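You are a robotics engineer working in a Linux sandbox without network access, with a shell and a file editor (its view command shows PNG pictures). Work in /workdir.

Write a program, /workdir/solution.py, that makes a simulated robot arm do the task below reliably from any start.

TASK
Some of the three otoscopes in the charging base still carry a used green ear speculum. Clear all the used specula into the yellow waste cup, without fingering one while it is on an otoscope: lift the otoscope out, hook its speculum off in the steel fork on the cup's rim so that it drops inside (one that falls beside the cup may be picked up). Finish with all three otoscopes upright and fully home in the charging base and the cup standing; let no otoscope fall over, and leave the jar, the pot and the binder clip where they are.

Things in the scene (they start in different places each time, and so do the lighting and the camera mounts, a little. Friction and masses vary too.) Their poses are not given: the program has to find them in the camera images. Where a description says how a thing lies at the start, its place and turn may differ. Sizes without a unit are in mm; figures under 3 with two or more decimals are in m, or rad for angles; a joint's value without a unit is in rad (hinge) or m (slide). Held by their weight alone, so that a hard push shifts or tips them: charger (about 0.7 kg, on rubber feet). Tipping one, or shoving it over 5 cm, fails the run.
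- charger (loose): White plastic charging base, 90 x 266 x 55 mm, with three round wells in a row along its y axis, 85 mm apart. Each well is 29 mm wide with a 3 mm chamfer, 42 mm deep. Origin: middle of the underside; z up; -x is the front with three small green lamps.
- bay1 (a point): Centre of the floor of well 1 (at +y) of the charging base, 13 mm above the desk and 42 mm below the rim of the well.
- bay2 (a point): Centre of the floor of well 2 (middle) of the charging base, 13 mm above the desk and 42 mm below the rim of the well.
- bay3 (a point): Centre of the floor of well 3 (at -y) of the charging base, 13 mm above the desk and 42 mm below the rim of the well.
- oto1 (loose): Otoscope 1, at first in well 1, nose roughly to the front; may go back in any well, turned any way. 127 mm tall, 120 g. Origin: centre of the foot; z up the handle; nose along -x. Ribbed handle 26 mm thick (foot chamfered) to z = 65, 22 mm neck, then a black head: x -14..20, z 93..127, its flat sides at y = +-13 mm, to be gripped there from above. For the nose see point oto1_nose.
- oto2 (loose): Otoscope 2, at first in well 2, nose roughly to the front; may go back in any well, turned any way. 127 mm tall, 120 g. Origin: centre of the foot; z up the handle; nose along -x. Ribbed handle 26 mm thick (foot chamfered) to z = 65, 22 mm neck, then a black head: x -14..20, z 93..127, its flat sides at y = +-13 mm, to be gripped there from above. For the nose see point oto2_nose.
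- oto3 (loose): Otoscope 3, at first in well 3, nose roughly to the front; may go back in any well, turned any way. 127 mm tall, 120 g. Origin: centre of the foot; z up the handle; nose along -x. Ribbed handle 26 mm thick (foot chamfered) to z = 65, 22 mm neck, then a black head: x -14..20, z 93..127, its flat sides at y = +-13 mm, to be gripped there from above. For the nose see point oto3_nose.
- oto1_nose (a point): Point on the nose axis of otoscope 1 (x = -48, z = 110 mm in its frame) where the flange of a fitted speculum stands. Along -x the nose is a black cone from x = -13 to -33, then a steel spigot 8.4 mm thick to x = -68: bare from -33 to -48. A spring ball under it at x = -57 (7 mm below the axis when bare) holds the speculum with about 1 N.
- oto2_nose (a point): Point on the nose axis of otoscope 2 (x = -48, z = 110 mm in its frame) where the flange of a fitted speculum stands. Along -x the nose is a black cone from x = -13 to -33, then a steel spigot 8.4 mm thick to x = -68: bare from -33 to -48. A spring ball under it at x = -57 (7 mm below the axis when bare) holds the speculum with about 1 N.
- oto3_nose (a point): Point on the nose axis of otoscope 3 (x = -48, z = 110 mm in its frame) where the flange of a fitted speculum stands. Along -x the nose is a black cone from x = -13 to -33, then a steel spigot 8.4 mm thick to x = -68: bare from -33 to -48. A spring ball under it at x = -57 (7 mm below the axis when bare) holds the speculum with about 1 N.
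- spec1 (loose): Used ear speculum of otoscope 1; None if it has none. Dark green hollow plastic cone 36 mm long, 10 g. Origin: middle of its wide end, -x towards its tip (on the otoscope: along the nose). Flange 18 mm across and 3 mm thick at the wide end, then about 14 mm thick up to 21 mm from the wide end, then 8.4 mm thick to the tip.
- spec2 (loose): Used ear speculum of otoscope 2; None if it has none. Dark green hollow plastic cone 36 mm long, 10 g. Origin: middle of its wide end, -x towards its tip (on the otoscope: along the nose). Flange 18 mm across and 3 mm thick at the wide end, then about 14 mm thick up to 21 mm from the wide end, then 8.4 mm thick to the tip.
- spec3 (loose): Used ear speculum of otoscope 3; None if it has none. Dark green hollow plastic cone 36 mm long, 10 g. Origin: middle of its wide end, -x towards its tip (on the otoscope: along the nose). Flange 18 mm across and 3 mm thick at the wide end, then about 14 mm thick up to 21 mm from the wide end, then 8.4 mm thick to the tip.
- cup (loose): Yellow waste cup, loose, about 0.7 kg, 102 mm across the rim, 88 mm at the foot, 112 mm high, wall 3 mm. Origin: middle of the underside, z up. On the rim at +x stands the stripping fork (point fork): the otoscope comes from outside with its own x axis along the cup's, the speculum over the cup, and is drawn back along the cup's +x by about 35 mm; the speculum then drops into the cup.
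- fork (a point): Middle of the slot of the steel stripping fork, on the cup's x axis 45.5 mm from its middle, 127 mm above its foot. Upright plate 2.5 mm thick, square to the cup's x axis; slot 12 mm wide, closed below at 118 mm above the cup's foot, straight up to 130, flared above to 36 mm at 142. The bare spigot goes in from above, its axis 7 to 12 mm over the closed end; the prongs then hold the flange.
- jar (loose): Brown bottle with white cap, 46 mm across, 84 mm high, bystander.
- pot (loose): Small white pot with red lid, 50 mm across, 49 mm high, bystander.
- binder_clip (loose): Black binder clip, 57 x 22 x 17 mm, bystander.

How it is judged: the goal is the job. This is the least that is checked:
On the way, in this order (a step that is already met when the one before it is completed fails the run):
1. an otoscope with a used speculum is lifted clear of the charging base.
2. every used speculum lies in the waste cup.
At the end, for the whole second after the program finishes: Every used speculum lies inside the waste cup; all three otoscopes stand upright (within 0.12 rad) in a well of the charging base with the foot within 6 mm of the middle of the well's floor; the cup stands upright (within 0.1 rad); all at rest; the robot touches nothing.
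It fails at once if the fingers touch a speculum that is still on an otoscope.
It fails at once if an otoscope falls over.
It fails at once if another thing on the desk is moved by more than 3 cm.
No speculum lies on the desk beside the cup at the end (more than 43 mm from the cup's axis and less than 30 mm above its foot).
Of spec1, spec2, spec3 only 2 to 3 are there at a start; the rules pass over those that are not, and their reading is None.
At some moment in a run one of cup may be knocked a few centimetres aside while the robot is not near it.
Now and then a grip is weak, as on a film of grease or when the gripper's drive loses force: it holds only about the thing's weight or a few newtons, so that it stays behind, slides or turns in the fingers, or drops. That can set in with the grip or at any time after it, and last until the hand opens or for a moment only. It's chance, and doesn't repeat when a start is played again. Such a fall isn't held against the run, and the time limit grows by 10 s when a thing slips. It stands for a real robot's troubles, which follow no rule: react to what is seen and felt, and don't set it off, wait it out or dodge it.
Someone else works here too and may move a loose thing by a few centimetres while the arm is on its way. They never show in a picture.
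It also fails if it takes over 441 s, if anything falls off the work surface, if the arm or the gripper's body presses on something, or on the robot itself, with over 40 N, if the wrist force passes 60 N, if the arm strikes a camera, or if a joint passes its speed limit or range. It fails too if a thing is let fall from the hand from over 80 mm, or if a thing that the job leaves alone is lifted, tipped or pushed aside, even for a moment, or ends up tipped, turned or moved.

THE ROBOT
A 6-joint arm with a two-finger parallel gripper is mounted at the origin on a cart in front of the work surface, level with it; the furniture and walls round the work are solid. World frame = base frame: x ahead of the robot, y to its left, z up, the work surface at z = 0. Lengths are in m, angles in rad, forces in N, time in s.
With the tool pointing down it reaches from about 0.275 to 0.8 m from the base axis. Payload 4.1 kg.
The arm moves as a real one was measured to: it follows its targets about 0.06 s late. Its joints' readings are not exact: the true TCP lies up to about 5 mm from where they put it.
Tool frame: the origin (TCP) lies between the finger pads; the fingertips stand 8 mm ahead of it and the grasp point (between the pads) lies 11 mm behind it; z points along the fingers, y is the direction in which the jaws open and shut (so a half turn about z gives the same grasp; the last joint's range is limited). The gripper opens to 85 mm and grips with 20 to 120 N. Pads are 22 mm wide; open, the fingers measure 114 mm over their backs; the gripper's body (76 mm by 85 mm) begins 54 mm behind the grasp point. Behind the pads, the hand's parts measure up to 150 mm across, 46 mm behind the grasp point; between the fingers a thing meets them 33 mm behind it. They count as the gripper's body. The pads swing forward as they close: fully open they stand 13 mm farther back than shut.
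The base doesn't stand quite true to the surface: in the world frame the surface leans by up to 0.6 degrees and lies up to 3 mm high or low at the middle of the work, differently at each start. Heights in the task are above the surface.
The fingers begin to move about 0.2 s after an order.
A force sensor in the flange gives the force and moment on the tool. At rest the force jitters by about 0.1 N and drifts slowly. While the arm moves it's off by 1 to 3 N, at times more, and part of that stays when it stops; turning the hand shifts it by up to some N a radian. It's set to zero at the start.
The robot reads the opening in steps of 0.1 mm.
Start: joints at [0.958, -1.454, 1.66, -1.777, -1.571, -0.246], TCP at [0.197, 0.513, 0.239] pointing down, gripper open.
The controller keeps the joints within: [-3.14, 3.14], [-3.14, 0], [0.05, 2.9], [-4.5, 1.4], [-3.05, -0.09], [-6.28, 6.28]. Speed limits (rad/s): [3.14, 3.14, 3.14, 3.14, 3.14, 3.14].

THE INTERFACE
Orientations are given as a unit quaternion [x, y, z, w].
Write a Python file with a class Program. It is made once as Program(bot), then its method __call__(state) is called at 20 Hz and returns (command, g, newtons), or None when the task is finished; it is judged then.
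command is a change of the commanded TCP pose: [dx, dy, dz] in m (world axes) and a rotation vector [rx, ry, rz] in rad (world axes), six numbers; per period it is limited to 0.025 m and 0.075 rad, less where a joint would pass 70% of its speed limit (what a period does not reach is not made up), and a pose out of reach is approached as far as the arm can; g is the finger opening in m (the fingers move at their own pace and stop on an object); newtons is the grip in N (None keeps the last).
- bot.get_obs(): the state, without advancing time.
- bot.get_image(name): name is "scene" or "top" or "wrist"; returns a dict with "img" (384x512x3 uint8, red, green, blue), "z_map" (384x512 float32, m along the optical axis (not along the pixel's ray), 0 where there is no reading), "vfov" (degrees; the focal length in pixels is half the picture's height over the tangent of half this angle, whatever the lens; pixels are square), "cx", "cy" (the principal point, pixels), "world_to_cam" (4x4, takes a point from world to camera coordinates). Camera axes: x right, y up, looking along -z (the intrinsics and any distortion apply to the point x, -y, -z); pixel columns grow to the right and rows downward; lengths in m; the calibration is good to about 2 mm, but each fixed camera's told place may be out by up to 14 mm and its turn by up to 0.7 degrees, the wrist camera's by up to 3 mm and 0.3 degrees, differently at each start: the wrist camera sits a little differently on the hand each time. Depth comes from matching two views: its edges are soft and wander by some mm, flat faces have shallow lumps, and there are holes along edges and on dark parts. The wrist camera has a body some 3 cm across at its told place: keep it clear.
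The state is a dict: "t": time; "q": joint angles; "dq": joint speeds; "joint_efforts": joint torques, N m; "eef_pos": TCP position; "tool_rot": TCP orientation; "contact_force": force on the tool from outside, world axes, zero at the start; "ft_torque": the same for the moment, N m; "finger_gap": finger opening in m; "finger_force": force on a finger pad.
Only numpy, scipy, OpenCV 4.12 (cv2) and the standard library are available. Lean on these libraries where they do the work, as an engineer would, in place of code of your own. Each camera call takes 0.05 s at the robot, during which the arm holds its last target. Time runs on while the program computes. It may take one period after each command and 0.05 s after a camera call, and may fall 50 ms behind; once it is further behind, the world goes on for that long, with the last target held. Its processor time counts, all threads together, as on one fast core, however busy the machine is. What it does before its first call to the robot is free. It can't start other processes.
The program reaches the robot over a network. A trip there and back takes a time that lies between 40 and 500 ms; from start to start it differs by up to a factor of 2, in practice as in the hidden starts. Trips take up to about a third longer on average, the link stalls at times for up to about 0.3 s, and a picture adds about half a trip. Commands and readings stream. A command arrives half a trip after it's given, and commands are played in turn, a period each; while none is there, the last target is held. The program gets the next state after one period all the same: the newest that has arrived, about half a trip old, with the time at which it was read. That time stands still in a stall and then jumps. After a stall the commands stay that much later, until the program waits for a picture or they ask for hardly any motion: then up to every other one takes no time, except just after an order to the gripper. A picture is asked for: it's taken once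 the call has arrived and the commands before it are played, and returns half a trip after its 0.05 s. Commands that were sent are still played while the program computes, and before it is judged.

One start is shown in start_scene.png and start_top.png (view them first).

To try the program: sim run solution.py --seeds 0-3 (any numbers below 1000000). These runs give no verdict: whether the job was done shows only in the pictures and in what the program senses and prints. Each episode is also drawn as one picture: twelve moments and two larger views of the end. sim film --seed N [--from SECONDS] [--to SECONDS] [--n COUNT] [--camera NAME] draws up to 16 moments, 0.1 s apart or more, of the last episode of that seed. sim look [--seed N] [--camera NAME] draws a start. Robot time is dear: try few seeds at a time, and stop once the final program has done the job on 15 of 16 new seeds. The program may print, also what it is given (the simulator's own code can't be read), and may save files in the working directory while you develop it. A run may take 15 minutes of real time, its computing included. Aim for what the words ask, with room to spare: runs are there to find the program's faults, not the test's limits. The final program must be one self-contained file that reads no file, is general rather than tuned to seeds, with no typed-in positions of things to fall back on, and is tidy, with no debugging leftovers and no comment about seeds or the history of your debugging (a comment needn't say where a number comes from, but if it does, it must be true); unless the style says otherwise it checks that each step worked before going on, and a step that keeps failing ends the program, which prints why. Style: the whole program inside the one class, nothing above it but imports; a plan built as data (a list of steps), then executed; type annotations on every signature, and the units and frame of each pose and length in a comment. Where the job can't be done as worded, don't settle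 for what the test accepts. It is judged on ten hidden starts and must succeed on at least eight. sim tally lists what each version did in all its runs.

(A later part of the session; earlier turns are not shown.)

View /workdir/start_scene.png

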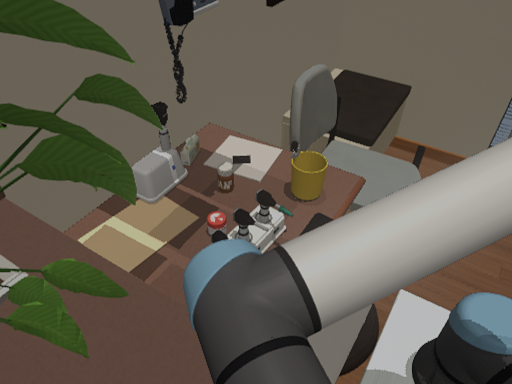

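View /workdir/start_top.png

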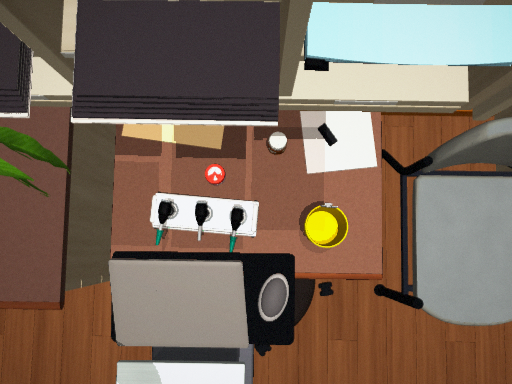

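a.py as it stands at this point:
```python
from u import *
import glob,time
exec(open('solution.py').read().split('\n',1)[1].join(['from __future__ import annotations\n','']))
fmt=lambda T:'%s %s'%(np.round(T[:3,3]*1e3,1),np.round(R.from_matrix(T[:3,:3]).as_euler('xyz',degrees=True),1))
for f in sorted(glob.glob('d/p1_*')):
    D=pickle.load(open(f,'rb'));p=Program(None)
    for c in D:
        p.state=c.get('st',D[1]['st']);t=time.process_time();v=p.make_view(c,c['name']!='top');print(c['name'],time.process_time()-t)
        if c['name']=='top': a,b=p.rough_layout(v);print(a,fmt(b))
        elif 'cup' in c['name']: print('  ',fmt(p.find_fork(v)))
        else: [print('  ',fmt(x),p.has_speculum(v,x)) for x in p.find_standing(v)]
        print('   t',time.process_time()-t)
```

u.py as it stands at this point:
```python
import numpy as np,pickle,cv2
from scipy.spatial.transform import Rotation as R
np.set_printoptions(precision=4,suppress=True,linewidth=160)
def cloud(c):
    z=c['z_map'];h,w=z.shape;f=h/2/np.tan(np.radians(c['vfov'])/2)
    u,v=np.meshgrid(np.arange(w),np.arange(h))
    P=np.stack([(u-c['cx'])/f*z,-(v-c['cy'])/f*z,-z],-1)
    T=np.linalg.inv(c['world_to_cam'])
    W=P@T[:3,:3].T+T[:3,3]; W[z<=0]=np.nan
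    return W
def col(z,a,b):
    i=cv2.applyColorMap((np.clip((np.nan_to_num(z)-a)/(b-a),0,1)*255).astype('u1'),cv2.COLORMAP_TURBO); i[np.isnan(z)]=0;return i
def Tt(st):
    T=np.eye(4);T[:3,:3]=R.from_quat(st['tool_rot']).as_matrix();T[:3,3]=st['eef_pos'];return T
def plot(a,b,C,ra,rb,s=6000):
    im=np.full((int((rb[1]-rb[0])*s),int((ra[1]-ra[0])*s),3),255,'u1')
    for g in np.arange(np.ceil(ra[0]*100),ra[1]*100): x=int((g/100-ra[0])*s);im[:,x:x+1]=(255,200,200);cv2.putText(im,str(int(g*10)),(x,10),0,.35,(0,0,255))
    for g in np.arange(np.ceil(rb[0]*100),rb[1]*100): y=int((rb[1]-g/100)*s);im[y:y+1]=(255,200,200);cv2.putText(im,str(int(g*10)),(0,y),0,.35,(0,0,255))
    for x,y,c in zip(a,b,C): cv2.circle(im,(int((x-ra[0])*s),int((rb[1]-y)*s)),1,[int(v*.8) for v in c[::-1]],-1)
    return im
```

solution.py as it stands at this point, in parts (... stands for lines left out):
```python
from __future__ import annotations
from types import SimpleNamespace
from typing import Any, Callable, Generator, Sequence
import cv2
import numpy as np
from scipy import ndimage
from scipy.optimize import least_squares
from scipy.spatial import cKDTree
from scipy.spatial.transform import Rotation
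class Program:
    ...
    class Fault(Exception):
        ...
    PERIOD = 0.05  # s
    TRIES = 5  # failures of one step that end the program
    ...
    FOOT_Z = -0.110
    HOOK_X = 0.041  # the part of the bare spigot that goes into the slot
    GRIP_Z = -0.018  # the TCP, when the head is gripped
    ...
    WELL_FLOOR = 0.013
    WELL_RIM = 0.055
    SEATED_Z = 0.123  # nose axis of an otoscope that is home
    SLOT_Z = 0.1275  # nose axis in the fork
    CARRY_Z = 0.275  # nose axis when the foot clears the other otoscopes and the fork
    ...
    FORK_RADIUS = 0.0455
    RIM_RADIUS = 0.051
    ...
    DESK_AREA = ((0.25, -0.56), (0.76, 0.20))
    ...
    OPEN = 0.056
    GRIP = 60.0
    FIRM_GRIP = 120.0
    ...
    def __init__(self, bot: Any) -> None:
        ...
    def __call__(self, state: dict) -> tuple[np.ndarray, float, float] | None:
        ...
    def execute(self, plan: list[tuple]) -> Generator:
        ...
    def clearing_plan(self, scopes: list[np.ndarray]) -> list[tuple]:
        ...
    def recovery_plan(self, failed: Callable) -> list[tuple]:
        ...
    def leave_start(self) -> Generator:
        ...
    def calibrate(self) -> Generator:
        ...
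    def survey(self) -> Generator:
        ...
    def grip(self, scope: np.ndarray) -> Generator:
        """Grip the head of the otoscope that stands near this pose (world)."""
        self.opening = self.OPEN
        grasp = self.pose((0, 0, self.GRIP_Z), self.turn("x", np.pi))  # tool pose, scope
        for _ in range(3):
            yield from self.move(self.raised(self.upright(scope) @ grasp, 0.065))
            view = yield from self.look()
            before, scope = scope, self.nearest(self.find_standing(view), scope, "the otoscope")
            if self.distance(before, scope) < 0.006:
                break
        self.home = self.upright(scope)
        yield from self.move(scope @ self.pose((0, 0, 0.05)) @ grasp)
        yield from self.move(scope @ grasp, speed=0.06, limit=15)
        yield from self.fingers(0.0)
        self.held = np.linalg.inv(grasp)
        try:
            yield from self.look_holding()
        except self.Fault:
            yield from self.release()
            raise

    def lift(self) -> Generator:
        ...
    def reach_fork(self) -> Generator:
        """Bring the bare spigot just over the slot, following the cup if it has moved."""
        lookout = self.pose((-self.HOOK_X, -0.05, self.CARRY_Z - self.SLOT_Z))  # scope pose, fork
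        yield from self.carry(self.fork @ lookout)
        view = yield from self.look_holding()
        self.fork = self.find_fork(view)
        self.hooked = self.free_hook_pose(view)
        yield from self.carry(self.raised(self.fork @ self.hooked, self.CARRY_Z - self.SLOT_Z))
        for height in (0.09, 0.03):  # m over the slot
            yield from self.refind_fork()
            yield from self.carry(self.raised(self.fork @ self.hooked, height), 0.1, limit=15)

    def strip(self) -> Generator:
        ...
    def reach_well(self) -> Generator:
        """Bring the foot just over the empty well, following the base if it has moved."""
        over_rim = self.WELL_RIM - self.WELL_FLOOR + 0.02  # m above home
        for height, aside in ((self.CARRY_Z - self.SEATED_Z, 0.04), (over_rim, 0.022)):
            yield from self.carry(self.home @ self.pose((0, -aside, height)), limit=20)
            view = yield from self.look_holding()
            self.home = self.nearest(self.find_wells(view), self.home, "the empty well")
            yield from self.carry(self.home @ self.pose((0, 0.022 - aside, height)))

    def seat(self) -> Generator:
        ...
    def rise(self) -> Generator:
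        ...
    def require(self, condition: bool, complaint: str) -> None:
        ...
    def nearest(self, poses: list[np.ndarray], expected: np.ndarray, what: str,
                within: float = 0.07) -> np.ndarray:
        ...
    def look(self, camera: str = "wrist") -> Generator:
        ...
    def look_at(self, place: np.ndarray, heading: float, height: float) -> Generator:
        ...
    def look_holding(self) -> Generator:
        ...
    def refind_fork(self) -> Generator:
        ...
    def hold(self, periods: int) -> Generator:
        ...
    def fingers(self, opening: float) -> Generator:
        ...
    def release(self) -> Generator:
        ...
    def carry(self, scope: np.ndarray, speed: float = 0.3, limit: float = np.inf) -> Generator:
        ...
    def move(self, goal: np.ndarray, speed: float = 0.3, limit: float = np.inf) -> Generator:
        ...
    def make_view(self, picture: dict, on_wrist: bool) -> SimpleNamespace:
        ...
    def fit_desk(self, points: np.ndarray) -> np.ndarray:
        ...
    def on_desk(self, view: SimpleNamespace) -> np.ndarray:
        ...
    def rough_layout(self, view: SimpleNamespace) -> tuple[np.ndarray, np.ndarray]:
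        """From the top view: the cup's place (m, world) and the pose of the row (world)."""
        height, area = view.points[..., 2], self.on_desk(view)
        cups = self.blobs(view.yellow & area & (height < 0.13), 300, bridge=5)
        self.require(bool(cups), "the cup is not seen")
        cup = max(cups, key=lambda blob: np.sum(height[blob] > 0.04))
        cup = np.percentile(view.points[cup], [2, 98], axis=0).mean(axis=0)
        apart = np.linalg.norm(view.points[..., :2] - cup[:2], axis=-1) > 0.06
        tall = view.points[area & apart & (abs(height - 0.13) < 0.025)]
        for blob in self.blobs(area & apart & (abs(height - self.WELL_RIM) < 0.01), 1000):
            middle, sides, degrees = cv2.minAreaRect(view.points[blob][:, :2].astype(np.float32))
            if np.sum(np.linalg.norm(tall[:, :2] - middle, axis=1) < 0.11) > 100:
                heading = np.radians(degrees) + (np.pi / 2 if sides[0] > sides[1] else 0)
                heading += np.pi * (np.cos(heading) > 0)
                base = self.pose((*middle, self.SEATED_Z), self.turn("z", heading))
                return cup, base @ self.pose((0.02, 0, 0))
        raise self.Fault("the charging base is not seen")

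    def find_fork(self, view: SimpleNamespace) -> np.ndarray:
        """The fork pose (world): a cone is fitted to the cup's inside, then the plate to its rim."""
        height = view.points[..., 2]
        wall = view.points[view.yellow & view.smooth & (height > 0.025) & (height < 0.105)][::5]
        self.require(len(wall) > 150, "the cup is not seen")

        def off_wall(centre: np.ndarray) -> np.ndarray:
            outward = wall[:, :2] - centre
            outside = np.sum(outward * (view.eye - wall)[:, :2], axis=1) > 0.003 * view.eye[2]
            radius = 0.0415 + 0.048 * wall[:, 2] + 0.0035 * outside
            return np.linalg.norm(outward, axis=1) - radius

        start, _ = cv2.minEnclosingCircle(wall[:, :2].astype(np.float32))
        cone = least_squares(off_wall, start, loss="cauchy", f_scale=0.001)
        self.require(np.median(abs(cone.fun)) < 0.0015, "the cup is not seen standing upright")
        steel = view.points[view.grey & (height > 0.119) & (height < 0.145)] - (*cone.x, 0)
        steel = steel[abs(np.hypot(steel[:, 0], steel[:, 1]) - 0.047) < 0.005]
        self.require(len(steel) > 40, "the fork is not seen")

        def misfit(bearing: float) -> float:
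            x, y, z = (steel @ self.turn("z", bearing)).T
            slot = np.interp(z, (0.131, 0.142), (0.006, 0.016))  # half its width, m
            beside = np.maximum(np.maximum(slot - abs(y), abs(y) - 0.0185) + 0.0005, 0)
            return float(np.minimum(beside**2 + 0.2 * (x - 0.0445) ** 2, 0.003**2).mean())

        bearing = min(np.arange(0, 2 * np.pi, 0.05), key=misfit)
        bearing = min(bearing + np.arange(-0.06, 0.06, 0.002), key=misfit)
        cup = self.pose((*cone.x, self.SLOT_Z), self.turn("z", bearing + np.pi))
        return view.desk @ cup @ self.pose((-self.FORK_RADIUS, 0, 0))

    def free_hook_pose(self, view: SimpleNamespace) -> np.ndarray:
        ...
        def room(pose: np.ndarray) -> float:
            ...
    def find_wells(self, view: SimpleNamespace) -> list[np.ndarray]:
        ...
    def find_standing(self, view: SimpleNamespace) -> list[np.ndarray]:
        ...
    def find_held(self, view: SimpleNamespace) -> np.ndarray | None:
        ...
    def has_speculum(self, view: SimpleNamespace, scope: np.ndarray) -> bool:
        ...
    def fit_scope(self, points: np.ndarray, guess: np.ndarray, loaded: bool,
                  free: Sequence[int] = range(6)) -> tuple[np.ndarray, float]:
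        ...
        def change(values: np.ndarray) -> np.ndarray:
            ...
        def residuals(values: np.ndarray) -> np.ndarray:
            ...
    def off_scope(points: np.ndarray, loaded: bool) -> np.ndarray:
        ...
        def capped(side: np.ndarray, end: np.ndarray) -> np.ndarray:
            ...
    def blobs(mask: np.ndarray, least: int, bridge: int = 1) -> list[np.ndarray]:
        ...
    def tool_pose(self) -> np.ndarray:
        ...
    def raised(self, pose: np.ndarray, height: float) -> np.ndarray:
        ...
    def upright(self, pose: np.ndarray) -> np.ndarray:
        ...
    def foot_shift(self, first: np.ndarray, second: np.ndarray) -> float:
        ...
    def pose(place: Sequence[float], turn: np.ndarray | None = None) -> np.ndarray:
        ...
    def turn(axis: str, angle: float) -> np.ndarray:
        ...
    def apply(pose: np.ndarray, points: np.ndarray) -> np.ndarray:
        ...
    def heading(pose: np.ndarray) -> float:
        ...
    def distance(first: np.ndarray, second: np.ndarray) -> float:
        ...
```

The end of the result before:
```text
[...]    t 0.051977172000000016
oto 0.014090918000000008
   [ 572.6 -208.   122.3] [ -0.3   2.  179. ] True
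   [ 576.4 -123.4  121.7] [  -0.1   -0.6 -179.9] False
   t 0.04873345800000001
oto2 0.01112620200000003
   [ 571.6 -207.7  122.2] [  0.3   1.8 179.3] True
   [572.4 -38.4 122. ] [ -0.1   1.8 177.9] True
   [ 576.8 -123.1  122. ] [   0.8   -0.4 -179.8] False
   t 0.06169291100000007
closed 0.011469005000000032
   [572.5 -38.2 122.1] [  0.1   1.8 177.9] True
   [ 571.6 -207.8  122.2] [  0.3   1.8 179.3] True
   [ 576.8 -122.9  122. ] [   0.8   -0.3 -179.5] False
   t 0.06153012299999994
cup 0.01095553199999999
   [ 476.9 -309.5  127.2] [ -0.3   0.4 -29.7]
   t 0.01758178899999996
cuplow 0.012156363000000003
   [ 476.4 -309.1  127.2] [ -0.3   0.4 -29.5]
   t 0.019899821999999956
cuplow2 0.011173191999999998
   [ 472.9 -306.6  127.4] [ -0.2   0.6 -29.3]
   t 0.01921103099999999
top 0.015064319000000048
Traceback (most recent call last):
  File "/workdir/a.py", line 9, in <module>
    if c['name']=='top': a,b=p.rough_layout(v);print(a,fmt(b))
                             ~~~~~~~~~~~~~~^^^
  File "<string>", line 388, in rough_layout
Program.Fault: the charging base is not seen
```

```bash
cd /workdir; python3 - <<'E'
s=open('solution.py').read()
a=s.index("        tall = view.points[area & apart");b=s.index("    def find_fork")
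s=s[:a]+'''        base = area & apart & (abs(height - self.WELL_RIM) < 0.008)
        base = ndimage.binary_dilation(ndimage.binary_opening(base, np.ones((5, 5))), iterations=8)
        tall = [view.points[blob][:, :2]
                for blob in self.blobs(area & apart & (abs(height - 0.13) < 0.022), 50, bridge=3)
                if np.sum(blob & base) > 20]
        tall = [points for points in tall if np.ptp(points, axis=0).max() < 0.13]
        self.require(len(tall) >= 2, "the otoscopes are not seen")
        tall = np.vstack(tall)
        front = np.linalg.eigh(np.cov(tall.T))[1][:, 0]
        heading = np.arctan2(front[1], front[0]) + np.pi * (front[0] > 0)
        return cup, self.pose((*tall.mean(axis=0), self.SEATED_Z), self.turn("z", heading))

'''+s[b:]
open('solution.py','w').write(s)
E
OMP_NUM_THREADS=1 python3 a.py | grep -v '  t ' | sed -n '1,2p;27,70p'
cat > go.sh <<'E'
cat solution.py tail.py $2 > dev.py; sim run dev.py --seeds $1
E
rm -rf d/r*; sh go.sh 1; cat d/r*/txt
```

```text
top 0.04557703499999993
[ 0.5064 -0.3155  0.0506] [ 548.8 -110.1  123. ] [  0.    0.  179.6]
   [ 472.9 -306.6  127.4] [ -0.2   0.6 -29.3]
top 0.01707658199999995
[ 0.5603 -0.3433  0.0513] [592.8 -92.2 123. ] [   0.     0.  -145.5]
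survey 0.012885625000000012
   [549.2 -14.1 122.2] [  -0.7    2.8 -155. ] True
   [ 646.  -154.   120.7] [  -0.3    1.  -144.2] True
   [596.9 -84.3 121.7] [  -1.2    2.8 -152.7] True
survey low 0.016244887999999902
   [548.8 -14.5 122.1] [  -1.2    3.  -155.5] True
   [ 645.8 -153.6  120.6] [  -0.     1.  -143.7] True
   [596.5 -84.6 121.6] [  -0.1    2.8 -153.4] True
oto 0.012236563000000089
   [596.6 -84.9 121.6] [  -0.8    2.4 -153.6] True
   [ 646.8 -153.8  121. ] [  -0.7    1.2 -144.1] True
oto2 0.01642625799999986
   [549.1 -14.1 122.2] [  -0.9    2.8 -155.2] True
   [ 645.8 -153.7  120.6] [  -0.2    0.9 -143.7] True
   [596.4 -84.4 121.6] [  -0.2    3.  -153. ] True
closed 0.013585646000000118
   [549.2 -13.9 122.2] [  -0.9    2.7 -155.3] True
   [ 645.8 -153.6  120.6] [  -0.     1.  -143.8] True
   [596.2 -84.6 121.6] [  -0.4    2.9 -153.3] True
cup 0.01425435900000016
   [ 568.5 -299.   124.3] [  -0.2    0.5 -112.7]
cuplow 0.012994463999999928
   [ 584.6 -307.5  124.2] [  -0.2    0.5 -112.4]
cuplow2 0.012967167000000002
   [ 582.4 -313.2  124.2] [  -0.     0.4 -112.8]
seed 1: ran (100.5 s, 0.25 s of it while the program computed)
  peaks (forces smoothed over 0.04 s; joint_speed as a share of its limit): {'wrist_N': 3.78, 'joint_speed': 0.49}; upsets: ['cup knocked at 39.9 s']
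  printed:
    /workdir/d/r96582
    Done: three bare otoscopes are home and no speculum is seen outside the cup.
seed 1 drawn, picture: /workdir/pics/film_4_1.png
1 run
4.8 VIEW 0 calibrate gap 0.0 ff 0 lag 0.0 [-0.3  1.1  0.1]
5.6 VIEW 1 survey gap 37.0 ff 0 lag 0.0 [-0.3  0.9 -0.1]
9.1 VIEW 2 survey gap 56.0 ff 0 lag 0.0 [-0.6  8.2  0.1]
9.1     fork [ 474.7 -308.1  127.2] [ -0.3   0.4 -29.1]
11.2 VIEW 3 survey gap 56.0 ff 0 lag 0.0 [ 0.8  7.8 -0.1]
11.2     stand [ 570.6 -206.6  122.1] [  0.3   1.8 179.6]
11.2     stand [571.2 -37.2 122. ] [  0.    1.8 177.7]
11.2     stand [ 575.5 -122.   122. ] [   2.5   -0.3 -179.4]
13.0 VIEW 4 grip gap 56.0 ff 0 lag 0.0 [-0.4  8.4  0.7]
13.0     stand [ 574.7 -122.   121.8] [  -0.2   -0.7 -179.9]
13.0     stand [ 570.9 -206.8  122.2] [ -0.4   2.  178.9]
16.7 VIEW 5 grip gap 25.3 ff 61 lag 0.1 [-1.2  7.6  1.3]
16.7     held [  0.4   0.3 -18. ] [180.    0.   -0.3] 1.0
18.2 VIEW 6 lift gap 25.3 ff 61 lag 0.1 [-0.3  8.2 -1.3]
18.2     held [  0.3   0.3 -17.9] [-180.     0.1   -0.1] 1.0
25.9 VIEW 7 reach_fork gap 25.3 ff 61 lag 0.1 [-5.2  2.3 -1.4]
25.9     held [  0.3   0.3 -18. ] [-180.    -0.1   -0.1] 1.0
25.9     fork [ 474.6 -307.6  127.3] [ -0.1   0.5 -29.9]
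27.3 VIEW 8 reach_fork gap 25.3 ff 61 lag 0.1 [-6.1  1.7 -1.7]
27.3     held [  0.3   0.3 -18. ] [-180.    -0.    -0.1] 1.0
27.3     fork [ 474.5 -308.3  127.1] [ -0.1   0.6 -29.1]
29.2 VIEW 9 reach_fork gap 25.3 ff 61 lag 0.1 [-6.1  2.1 -1.1]
29.2     held [  0.3   0.3 -17.9] [-180.    -0.    -0.1] 0.99
29.2     fork [ 473.9 -308.5  127.1] [ -0.1   0.6 -28.5]
31.0 VIEW 10 strip gap 25.3 ff 61 lag 0.1 [-6.4  2.1 -1. ]
31.0     held [  0.3   0.3 -17.9] [-180.    -0.    -0.1] 0.99
31.0     fork [ 474.  -308.   127.2] [ -0.1   0.5 -29.2]
36.4 VIEW 11 strip gap 25.3 ff 61 lag 0.1 [-6.9  1.4 -0.6]
36.4     held [  0.1   0.3 -17.9] [180.    0.4  -0.3] 0.87
42.3 VIEW 12 reach_well gap 25.3 ff 61 lag 0.2 [-0.   7.9 -0.7]
42.3     held [ -0.    0.2 -18. ] [-180.     0.3   -0.2] 1.0
42.3     well [ 574.4 -206.7  121.9] [  0.1  -0.5 178.9]
43.9 VIEW 13 reach_well gap 25.3 ff 61 lag 0.1 [ 0.3  7.1 -1.3]
43.9     held [ -0.1   0.3 -17.8] [-180.     0.4   -0.2] 1.0
43.9     well [ 573.5 -206.6  121.9] [  0.1  -0.5 178.9]
48.8 VIEW 14 seat gap 25.3 ff 61 lag 0.1 [ 1.   7.8 -0.7]
48.8     held [  0.1   0.4 -17.9] [180.    0.4  -0.4] 1.0
52.8 VIEW 15 seat gap 56.0 ff 0 lag 0.0 [-0.   7.8  0.1]
52.8     stand [ 574.6 -122.1  121.8] [ -0.2  -0.6 179.9]
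52.8     stand [ 573.9 -207.5  122.1] [  0.3  -0.2 178.3]
54.6 VIEW 16 grip gap 56.0 ff 0 lag 0.0 [-0.   7.  -0.3]
54.6     stand [570.9 -36.9 122.2] [  0.5   2.  178. ]
54.6     stand [ 574.3 -121.5  121.9] [   0.2   -0.8 -178.8]
58.4 VIEW 17 grip gap 25.3 ff 61 lag 0.2 [-0.6  7.8  2.3]
58.4     held [  0.5   0.2 -17.9] [180.    0.1  -0.1] 1.0
59.9 VIEW 18 lift gap 25.3 ff 61 lag 0.1 [ 0.7  8.  -1.9]
59.9     held [  0.4   0.3 -17.9] [180.    0.   -0.1] 1.0
66.3 VIEW 19 reach_fork gap 25.3 ff 61 lag 0.2 [-5.6  1.5 -1.6]
66.3     held [  0.4   0.5 -17.9] [180.    0.1  -0.3] 0.99
66.3     fork [ 439.7 -353.1  127.5] [ -0.1   0.5 -27.4]
67.3 VIEW 20 reach_fork gap 25.3 ff 61 lag 0.2 [-6.1  1.  -0.7]
67.3     held [  0.5   0.3 -18. ] [180.    0.   -0.1] 1.0
67.3     fork [ 440.2 -352.8  127.4] [ -0.    0.5 -28.1]
69.2 VIEW 21 reach_fork gap 25.3 ff 61 lag 0.1 [-7.   1.5 -0.6]
69.2     held [  0.3   0.3 -17.8] [180.    0.1  -0.1] 1.0
69.2     fork [ 439.7 -352.9  127.4] [ -0.    0.5 -27.2]
71.0 VIEW 22 strip gap 25.3 ff 61 lag 0.1 [-6.4  1.8 -1.5]
71.0     held [  0.4   0.2 -17.9] [180.    0.1  -0. ] 0.99
71.0     fork [ 439.6 -352.6  127.5] [ -0.    0.5 -27.8]
76.4 VIEW 23 strip gap 25.3 ff 64 lag 0.1 [-6.   1.5 -0.9]
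76.4     held [  0.1   0.3 -17.9] [180.    0.4  -0.3] 0.87
82.2 VIEW 24 reach_well gap 25.3 ff 64 lag 0.1 [-0.6  7.2 -1.2]
82.2     held [  0.2   0.3 -17.9] [180.    0.3  -0.2] 1.0
82.2     well [574.1 -37.  121.8] [  0.1  -0.5 178. ]
83.9 VIEW 25 reach_well gap 25.3 ff 64 lag 0.1 [-0.4  7.3 -0.9]
83.9     held [  0.2   0.5 -17.6] [180.    0.5  -0.6] 1.0
83.9     well [573.2 -36.7 121.8] [  0.1  -0.5 178. ]
88.7 VIEW 26 seat gap 25.3 ff 64 lag 0.0 [ 0.6  7.5 -0.6]
88.7     held [  0.2   0.3 -17.8] [180.    0.4  -0.2] 1.0
92.8 VIEW 27 seat gap 56.0 ff 0 lag 0.1 [ 0.4  7.3 -0.2]
92.8     stand [ 574.3 -121.7  122. ] [   0.3   -0.8 -178.7]
92.8     stand [574.  -37.3 122. ] [  0.3  -0.4 177.6]
94.0 VIEW 28 survey gap 56.0 ff 0 lag 0.0 [0.1 8.  0.3]
96.7 VIEW 29 survey gap 56.0 ff 0 lag 0.0 [-0.6  8.3  0.1]
96.7     fork [ 440.4 -352.3  127.4] [ -0.2   0.4 -28.2]
99.0 VIEW 30 survey gap 56.0 ff 0 lag 0.1 [-0.4  7.6  0.3]
99.0     stand [ 573.6 -207.2  122. ] [ -0.1  -0.6 179.1]
99.0     stand [574.4 -37.6 121.7] [ -0.   -0.7 177.3]
99.0     stand [ 575.4 -122.1  121.9] [   0.1   -0.5 -179.6]
```

View /workdir/pics/film_4_1.png

```bash
cd /workdir; cat > v.py <<'E'
from u import *
import sys
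t=[]
for n in sys.argv[2:]:
    c=pickle.load(open('d/%s/%03d.pkl'%(sys.argv[1],int(n)),'rb'));i=c['img'][...,::-1].copy();cv2.putText(i,n+' '+c['step'],(5,15),0,.5,(0,255,255));t.append(i)
while len(t)%3: t.append(t[0]*0)
cv2.imwrite('m.png',np.vstack([np.hstack(t[i:i+3]) for i in range(0,len(t),3)]))
E
python3 v.py r96582 4 5 7 10 11 12 13 19 29
```

View /workdir/m.png

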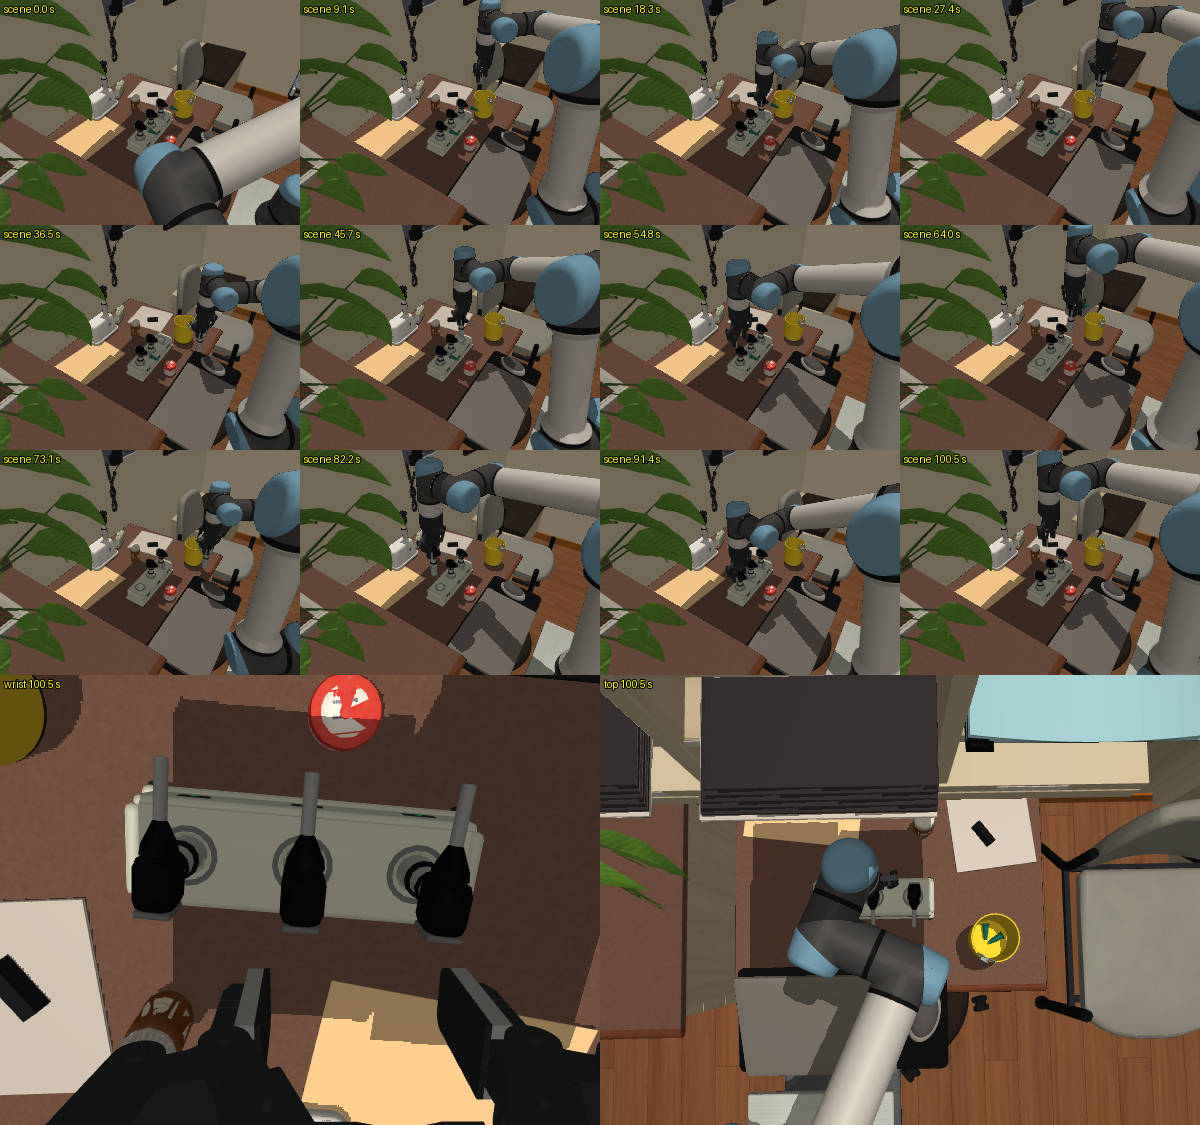

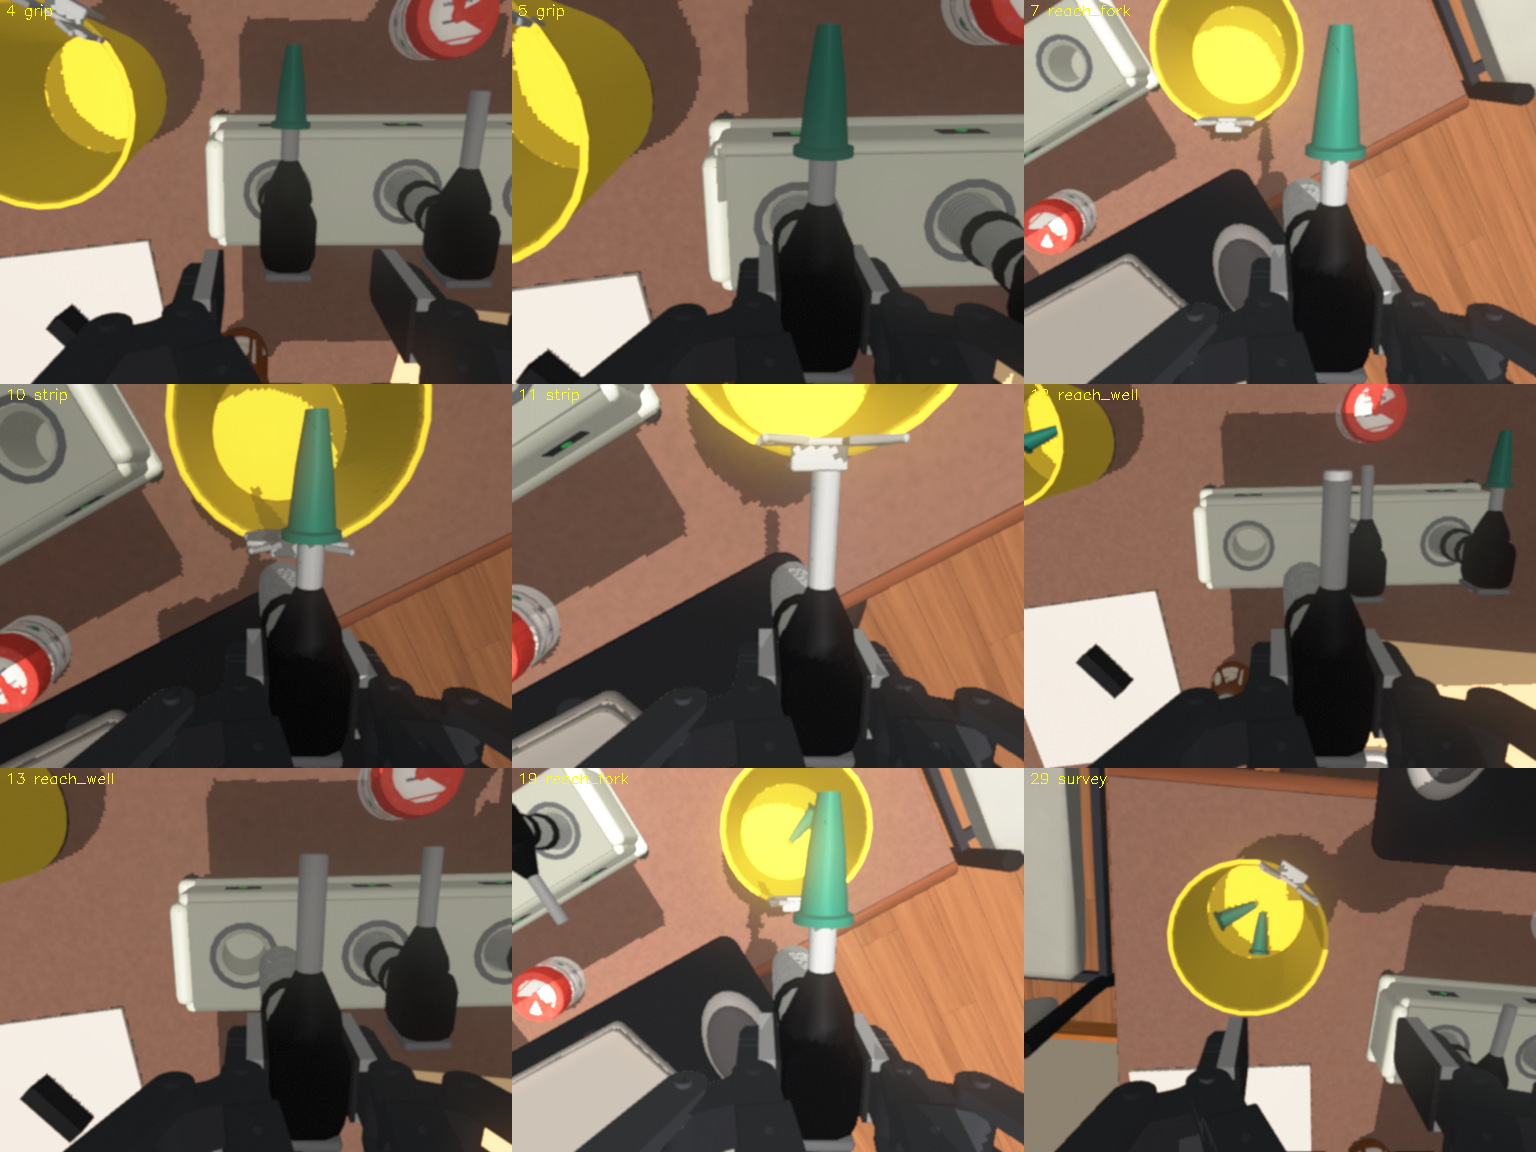

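```bash
cd /workdir; python3 - <<'E'
s=open('solution.py').read()
def rep(a,b):
    global s
    assert s.count(a)==1,a
    s=s.replace(a,b)
rep('''        yield from self.carry(self.fork @ lookout)
        view = yield from self.look_holding()
        self.fork = self.find_fork(view)
''','''        for _ in range(3):
            yield from self.carry(self.fork @ lookout)
            view = yield from self.look_holding()
            cup = self.apply(view.desk, np.r_[self.find_cup(view), self.SLOT_Z])  # world
            moved = cup - self.apply(self.fork, np.array([self.FORK_RADIUS, 0, 0]))
            if np.linalg.norm(moved) < 0.012:
                break
            self.fork = self.pose(moved) @ self.fork
        self.fork = self.find_fork(view)
''')
rep('''    def find_fork(self, view: SimpleNamespace) -> np.ndarray:
        """The fork pose (world): a cone is fitted to the cup's inside, then the plate to its rim."""
''','''    def find_cup(self, view: SimpleNamespace) -> np.ndarray:
        """The x and y (m, desk frame) of the cup's axis, from a cone fitted to its wall."""
''')
rep('''        steel = view.points[view.grey & (height > 0.119) & (height < 0.145)] - (*cone.x, 0)
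''','''        return cone.x

    def find_fork(self, view: SimpleNamespace) -> np.ndarray:
        """The fork pose (world), from the plate's outline turned about the cup's axis."""
        height, axis = view.points[..., 2], self.find_cup(view)
        steel = view.points[view.grey & (height > 0.119) & (height < 0.145)] - (*axis, 0)
''')
rep("self.pose((*cone.x, self.SLOT_Z)","self.pose((*axis, self.SLOT_Z)")
rep("(over_rim, 0.022))","(over_rim, 0.028))");rep("0.022 - aside","0.028 - aside")
open('solution.py','w').write(s)
E
sh go.sh 2-7
```

```text
seed 2: ran (50.9 s, 0.2 s of it while the program computed)
  peaks (forces smoothed over 0.04 s; joint_speed as a share of its limit): {'wrist_N': 2.85, 'joint_speed': 0.46}; upsets: ['cup was moved 19 mm at 28.5 s', 'cup knocked at 47.3 s']
  printed:
    /workdir/d/r96582
    29.6 s: strip failed: the cup has moved
    45.8 s: survey failed: the otoscopes are not seen
    46.7 s: survey failed: the otoscopes are not seen
    47.5 s: survey failed: the otoscopes are not seen
    48.5 s: survey failed: the otoscopes are not seen
    49.3 s: survey failed: the otoscopes are not seen
    Giving up: survey failed 5 times.
seed 3: ran (108.26 s, 0.33 s of it while the program computed)
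  peaks (forces smoothed over 0.04 s; joint_speed as a share of its limit): {'wrist_N': 3.76, 'joint_speed': 0.49}; upsets: ['cup was moved 25 mm at 8.3 s', 'cup knocked at 39.5 s']
  printed:
    /workdir/d/r96582
    100.4 s: survey failed: the otoscopes are not seen
    101.2 s: survey failed: the otoscopes are not seen
    Done: three bare otoscopes are home and no speculum is seen outside the cup.
seed 4: ran (96.85 s, 0.59 s of it while the program computed)
  peaks (forces smoothed over 0.04 s; joint_speed as a share of its limit): {'wrist_N': 4.3, 'joint_speed': 0.43}
  printed:
    /workdir/d/r96582
    Done: three bare otoscopes are home and no speculum is seen outside the cup.
seed 5: ran (102.19 s, 0.39 s of it while the program computed)
  peaks (forces smoothed over 0.04 s; joint_speed as a share of its limit): {'wrist_N': 4.25, 'joint_speed': 0.48}; upsets: ['cup knocked at 22.8 s']
  printed:
    /workdir/d/r96582
    Done: three bare otoscopes are home and no speculum is seen outside the cup.
seed 6: ran (125.77 s, 0.87 s of it while the program computed)
  peaks (forces smoothed over 0.04 s; joint_speed as a share of its limit): {'wrist_N': 4.0, 'joint_speed': 0.48}; upsets: ['cup knocked at 8.6 s']
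  printed:
    /workdir/d/r96582
    Done: three bare otoscopes are home and no speculum is seen outside the cup.
seed 7: ran (94.73 s, 0.28 s of it while the program computed)
  peaks (forces smoothed over 0.04 s; joint_speed as a share of its limit): {'wrist_N': 3.95, 'joint_speed': 0.45}; upsets: ['cup knocked at 13.7 s']
  printed:
    /workdir/d/r96582
    90.5 s: survey failed: the otoscopes are not seen
    91.2 s: survey failed: the otoscopes are not seen
    91.9 s: survey failed: the otoscopes are not seen
    92.5 s: survey failed: the otoscopes are not seen
    93.2 s: survey failed: the otoscopes are not seen
    Giving up: survey failed 5 times.
seed 2 drawn, picture: /workdir/pics/film_10_2.png
seed 3 drawn, picture: /workdir/pics/film_10_3.png
seed 4 drawn, picture: /workdir/pics/film_10_4.png
seed 5 drawn, picture: /workdir/pics/film_10_5.png
seed 6 drawn, picture: /workdir/pics/film_10_6.png
seed 7 drawn, picture: /workdir/pics/film_10_7.png
6 run
```

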